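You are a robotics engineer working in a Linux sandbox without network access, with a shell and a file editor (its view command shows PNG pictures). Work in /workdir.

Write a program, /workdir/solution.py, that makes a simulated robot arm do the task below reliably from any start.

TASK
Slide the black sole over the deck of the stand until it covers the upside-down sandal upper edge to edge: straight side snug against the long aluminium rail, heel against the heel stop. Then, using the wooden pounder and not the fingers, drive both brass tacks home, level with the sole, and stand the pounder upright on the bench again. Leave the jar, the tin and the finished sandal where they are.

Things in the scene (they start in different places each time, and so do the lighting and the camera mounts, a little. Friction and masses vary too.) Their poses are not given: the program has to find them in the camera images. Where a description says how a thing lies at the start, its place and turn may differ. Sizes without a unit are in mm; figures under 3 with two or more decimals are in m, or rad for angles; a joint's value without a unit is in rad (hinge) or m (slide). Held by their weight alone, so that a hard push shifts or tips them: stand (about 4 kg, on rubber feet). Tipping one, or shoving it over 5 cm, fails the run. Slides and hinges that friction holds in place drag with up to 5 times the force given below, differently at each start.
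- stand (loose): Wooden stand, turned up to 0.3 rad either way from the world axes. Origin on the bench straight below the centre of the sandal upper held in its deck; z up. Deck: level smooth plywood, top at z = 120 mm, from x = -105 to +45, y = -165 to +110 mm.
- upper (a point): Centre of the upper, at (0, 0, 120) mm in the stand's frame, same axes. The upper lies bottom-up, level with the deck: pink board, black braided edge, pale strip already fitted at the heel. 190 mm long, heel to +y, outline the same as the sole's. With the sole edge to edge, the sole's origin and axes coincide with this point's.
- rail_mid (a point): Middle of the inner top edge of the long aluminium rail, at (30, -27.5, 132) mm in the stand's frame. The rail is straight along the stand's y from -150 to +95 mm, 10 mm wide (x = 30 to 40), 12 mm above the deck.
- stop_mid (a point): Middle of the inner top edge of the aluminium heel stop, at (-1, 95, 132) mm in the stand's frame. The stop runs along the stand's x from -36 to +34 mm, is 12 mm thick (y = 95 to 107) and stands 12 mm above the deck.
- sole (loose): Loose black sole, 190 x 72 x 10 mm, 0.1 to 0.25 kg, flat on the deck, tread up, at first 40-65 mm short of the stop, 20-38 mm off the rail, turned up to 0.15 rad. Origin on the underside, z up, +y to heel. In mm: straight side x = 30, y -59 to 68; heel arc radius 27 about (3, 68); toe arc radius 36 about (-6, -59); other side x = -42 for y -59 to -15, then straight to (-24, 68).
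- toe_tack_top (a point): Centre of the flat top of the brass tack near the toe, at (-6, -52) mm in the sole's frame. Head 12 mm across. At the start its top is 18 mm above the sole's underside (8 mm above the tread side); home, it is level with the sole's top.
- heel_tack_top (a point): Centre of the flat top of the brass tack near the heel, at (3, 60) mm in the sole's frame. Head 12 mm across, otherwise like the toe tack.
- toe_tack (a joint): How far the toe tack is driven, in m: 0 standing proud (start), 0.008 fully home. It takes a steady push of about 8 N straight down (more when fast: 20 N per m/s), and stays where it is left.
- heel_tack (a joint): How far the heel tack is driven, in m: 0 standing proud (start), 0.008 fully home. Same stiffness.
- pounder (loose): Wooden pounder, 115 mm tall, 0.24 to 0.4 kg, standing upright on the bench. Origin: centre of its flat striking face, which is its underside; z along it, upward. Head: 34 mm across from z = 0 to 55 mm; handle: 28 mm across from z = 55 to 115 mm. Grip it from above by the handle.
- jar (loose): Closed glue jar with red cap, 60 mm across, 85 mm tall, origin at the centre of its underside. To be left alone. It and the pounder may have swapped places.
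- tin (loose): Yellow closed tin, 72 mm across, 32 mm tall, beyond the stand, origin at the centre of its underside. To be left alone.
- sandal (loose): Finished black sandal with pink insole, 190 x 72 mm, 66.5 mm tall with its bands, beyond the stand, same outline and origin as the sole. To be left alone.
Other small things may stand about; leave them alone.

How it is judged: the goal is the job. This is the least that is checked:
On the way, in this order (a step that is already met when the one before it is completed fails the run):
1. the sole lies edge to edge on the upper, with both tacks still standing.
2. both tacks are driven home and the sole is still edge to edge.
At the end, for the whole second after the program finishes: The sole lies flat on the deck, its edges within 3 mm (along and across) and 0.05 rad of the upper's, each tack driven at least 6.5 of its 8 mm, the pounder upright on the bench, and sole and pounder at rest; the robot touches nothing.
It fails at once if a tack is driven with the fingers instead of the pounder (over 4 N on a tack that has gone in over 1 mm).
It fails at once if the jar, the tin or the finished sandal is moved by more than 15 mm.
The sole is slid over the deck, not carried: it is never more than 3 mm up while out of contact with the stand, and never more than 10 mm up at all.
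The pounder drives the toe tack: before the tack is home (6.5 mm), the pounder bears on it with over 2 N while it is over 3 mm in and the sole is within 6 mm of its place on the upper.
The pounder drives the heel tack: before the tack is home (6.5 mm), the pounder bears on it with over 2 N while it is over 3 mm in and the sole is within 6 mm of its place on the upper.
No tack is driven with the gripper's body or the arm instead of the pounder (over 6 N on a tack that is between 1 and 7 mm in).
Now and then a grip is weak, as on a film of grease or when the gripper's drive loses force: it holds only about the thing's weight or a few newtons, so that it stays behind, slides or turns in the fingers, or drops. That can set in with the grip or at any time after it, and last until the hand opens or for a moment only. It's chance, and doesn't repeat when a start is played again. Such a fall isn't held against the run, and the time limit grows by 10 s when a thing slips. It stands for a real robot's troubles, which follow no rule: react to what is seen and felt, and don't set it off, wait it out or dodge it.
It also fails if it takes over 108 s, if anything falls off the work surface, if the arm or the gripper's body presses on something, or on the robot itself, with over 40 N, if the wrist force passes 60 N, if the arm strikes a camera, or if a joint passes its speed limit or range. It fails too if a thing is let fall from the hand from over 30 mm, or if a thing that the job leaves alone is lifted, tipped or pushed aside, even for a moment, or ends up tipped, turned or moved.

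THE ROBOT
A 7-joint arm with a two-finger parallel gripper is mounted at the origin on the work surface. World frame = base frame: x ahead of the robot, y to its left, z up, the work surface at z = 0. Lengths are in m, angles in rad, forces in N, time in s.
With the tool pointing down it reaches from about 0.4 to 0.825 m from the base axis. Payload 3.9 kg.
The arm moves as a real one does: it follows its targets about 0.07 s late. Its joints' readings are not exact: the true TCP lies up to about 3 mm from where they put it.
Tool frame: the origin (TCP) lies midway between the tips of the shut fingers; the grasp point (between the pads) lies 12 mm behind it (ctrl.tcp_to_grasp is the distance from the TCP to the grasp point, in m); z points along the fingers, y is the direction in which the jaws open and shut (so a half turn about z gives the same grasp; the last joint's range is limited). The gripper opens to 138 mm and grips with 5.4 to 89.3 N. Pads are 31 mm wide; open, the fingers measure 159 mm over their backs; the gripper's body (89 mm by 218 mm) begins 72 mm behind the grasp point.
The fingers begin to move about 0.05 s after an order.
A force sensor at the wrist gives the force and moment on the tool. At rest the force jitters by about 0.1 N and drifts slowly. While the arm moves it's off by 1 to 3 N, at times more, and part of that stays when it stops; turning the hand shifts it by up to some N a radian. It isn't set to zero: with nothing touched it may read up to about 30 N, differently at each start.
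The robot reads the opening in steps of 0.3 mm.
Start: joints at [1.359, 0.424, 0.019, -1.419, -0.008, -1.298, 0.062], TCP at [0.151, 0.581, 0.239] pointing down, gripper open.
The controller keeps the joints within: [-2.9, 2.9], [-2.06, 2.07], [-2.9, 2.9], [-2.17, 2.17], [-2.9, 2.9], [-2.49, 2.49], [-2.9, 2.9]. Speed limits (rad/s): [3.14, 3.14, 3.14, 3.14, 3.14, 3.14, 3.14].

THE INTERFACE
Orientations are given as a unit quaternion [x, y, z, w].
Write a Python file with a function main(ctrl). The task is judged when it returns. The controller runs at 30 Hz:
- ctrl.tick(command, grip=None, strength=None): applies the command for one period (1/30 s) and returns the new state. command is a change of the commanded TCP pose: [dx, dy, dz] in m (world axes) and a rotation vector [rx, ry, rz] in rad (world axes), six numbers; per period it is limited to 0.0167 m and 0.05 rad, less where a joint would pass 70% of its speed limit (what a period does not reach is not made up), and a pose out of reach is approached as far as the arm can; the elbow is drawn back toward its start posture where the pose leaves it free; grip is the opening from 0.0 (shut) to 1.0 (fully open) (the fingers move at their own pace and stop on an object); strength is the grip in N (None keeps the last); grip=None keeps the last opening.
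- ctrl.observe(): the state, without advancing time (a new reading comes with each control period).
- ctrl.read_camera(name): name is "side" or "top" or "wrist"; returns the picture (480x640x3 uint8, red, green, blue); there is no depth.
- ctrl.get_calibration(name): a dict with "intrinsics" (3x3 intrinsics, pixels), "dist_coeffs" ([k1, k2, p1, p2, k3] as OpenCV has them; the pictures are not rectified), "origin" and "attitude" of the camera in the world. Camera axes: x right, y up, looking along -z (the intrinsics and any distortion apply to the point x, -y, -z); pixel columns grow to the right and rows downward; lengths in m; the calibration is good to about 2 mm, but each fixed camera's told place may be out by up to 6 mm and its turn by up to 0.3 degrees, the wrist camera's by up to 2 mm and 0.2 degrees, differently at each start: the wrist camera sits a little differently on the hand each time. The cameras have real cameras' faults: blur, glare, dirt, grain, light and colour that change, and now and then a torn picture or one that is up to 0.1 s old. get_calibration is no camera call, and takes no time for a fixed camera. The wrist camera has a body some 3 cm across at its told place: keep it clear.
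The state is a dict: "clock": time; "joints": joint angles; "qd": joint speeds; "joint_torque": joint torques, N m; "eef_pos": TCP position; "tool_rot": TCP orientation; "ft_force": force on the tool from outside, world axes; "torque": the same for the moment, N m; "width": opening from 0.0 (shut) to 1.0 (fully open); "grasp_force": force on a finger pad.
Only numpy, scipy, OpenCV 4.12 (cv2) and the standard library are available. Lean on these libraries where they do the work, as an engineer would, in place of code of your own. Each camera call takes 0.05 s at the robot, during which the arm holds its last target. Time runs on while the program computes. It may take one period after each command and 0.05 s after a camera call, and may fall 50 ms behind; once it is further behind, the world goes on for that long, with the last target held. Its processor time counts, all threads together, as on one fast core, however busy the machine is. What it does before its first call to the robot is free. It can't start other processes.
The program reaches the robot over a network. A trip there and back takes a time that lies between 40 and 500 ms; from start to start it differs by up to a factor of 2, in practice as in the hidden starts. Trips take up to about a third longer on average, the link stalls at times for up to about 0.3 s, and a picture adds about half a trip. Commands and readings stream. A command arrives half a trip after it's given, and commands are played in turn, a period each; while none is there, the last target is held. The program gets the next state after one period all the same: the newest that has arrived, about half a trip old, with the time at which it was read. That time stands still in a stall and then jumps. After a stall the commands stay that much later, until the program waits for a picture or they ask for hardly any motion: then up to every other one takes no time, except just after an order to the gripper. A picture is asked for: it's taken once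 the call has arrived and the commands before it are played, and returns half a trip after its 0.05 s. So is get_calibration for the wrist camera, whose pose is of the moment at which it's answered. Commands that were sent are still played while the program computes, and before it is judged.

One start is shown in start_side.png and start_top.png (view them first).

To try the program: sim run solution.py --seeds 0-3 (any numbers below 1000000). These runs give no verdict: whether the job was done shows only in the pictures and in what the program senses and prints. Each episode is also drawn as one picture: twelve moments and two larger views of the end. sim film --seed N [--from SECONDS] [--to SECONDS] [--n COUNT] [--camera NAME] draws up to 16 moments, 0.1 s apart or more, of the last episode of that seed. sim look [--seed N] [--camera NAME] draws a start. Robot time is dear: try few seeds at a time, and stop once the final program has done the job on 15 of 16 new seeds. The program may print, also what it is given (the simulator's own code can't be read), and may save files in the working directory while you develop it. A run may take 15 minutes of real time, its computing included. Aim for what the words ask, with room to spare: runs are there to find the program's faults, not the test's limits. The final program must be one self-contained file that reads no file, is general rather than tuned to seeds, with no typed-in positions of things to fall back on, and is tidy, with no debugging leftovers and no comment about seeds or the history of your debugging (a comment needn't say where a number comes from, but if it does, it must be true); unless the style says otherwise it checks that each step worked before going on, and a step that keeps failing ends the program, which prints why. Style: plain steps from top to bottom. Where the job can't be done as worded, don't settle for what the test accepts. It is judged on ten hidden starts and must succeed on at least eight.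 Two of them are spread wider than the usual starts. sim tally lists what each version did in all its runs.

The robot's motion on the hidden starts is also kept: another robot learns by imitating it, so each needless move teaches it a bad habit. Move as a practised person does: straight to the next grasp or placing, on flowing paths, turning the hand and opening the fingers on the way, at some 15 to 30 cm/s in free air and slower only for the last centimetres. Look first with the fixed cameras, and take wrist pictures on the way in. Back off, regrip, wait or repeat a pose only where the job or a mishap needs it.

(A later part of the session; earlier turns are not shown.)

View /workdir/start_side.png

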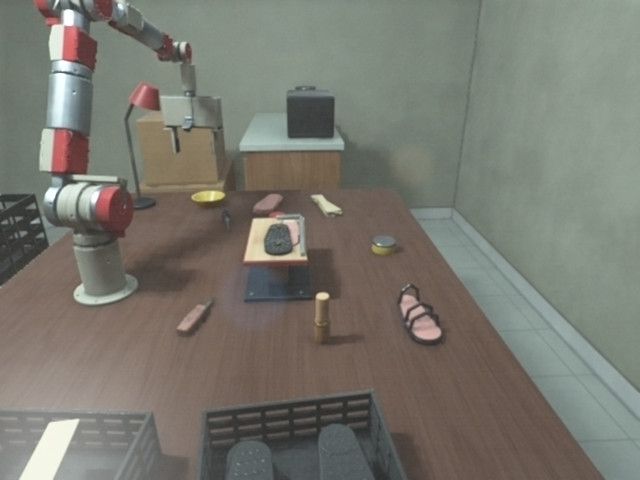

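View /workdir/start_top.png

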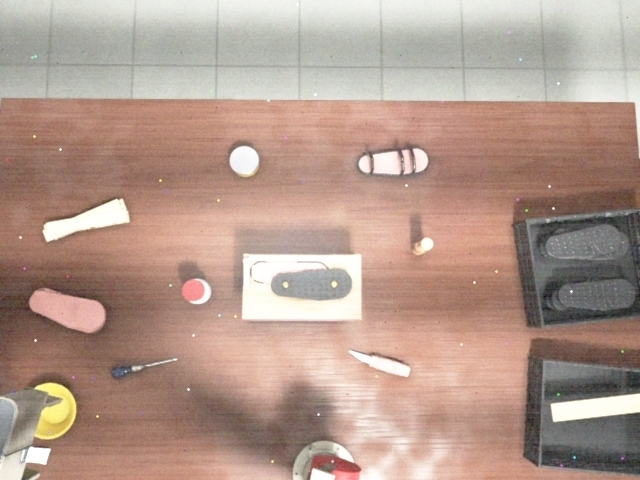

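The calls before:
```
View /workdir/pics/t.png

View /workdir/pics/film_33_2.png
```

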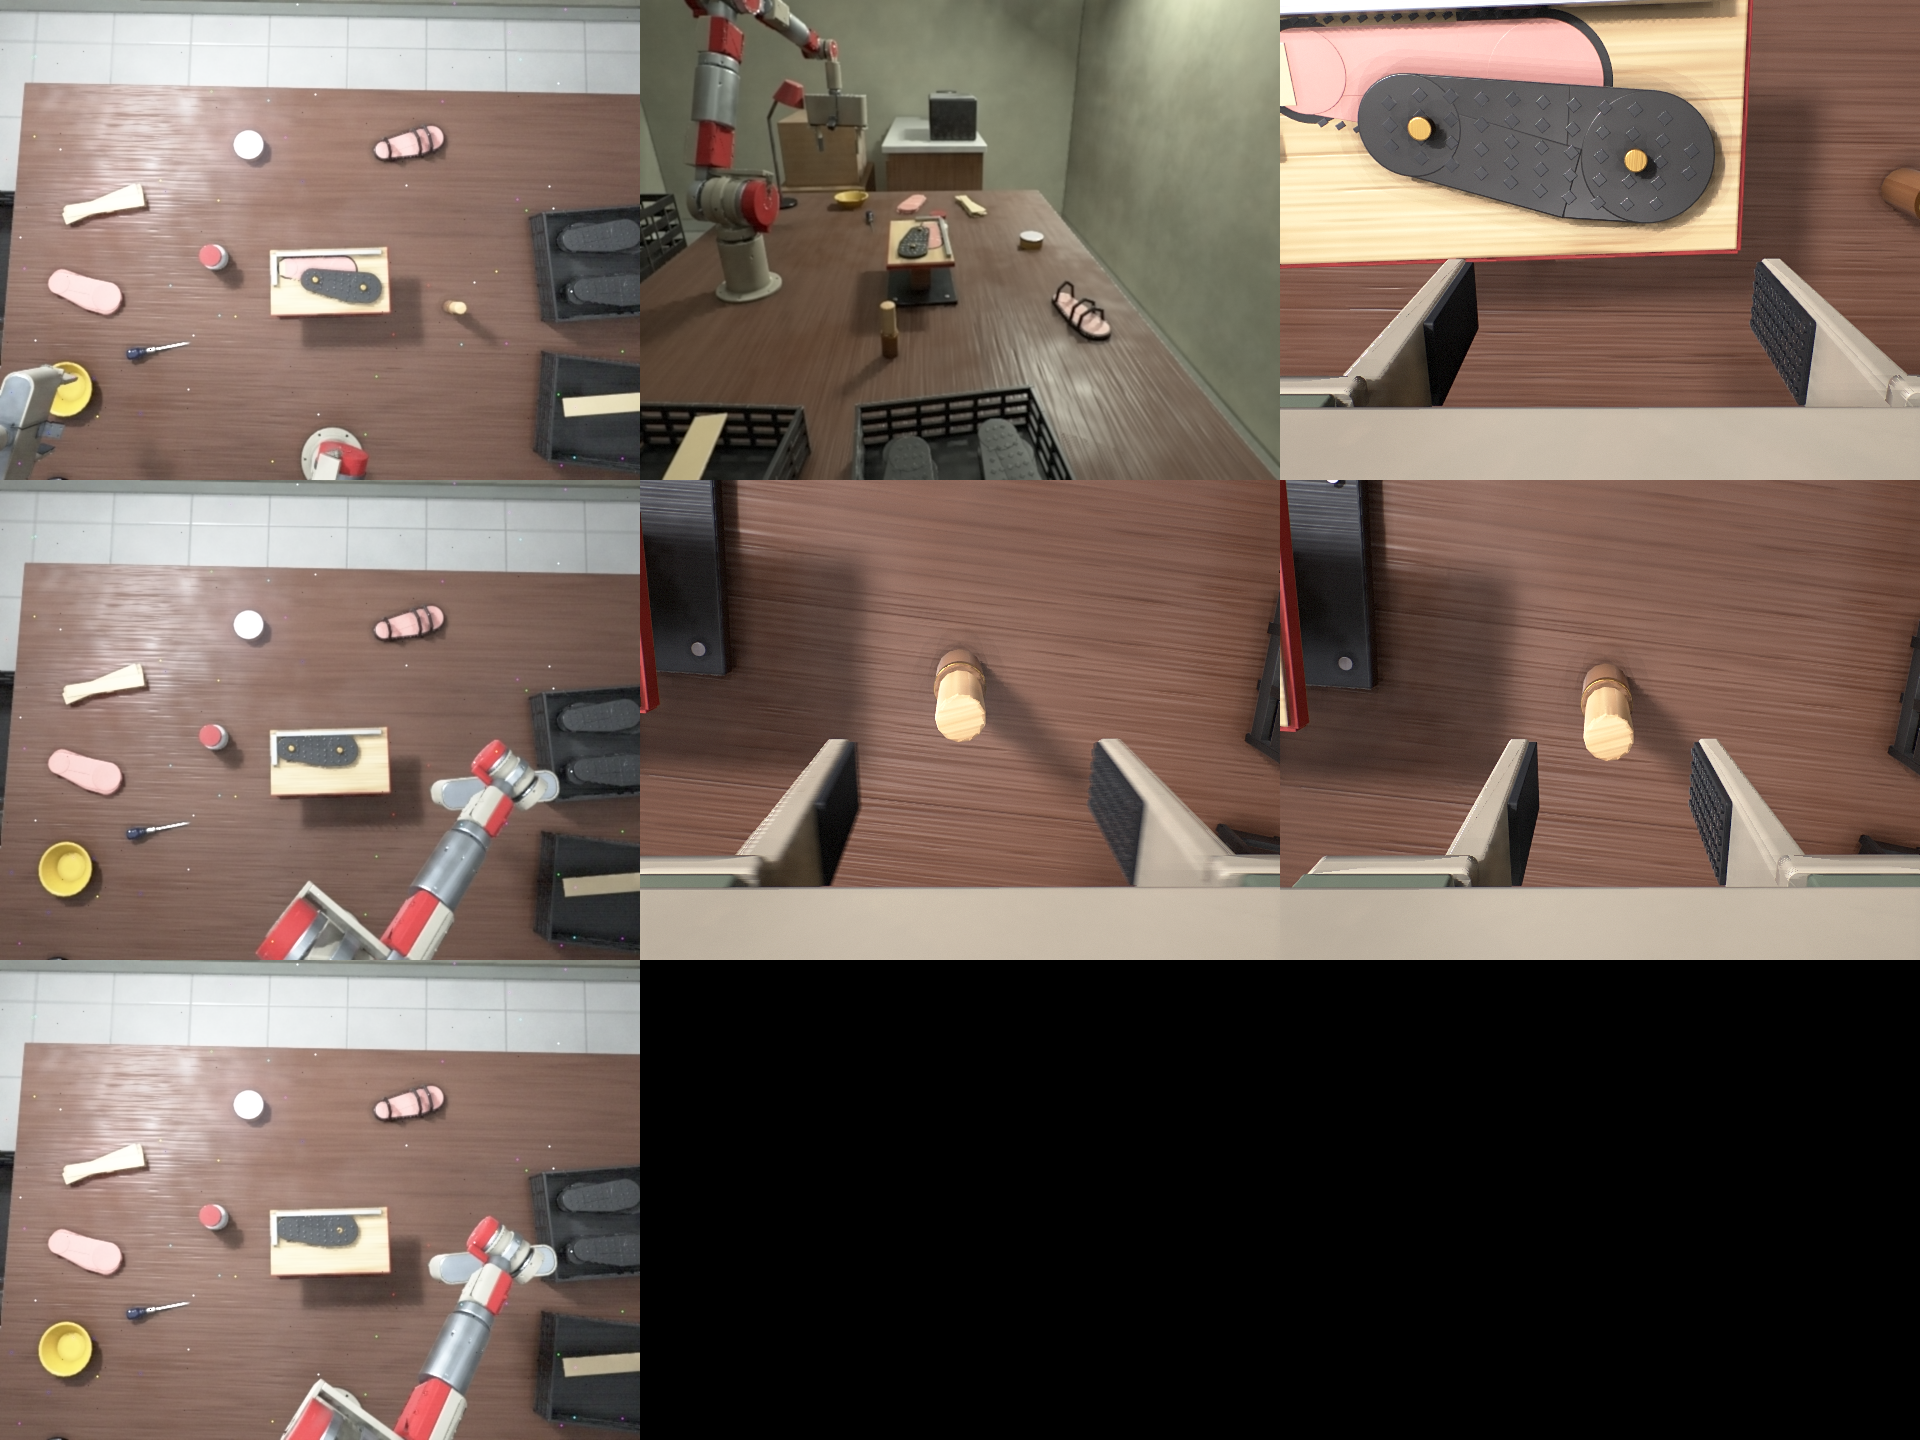

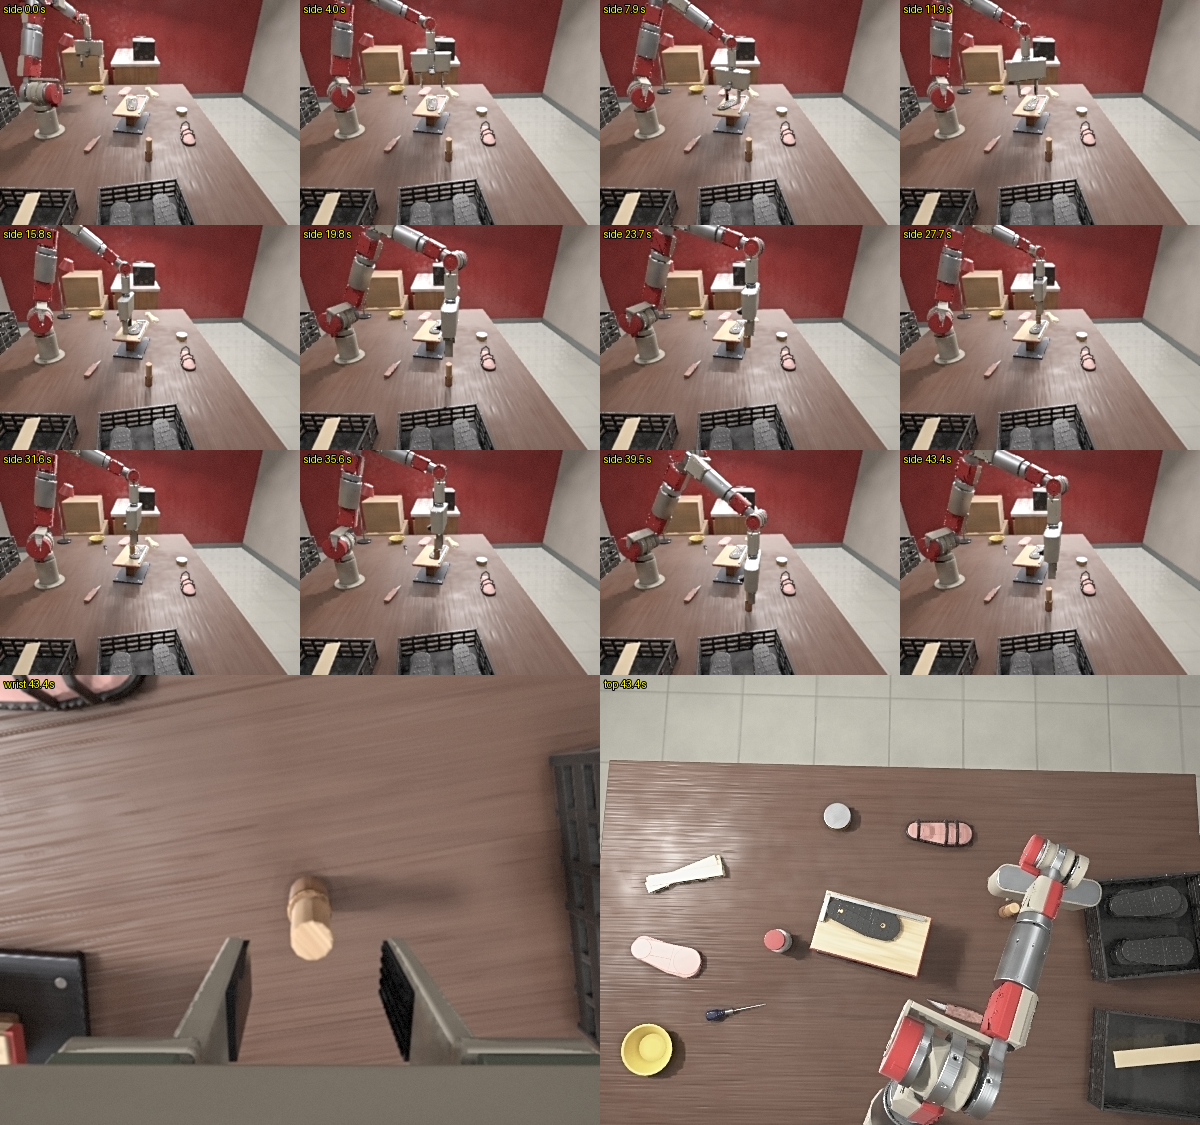

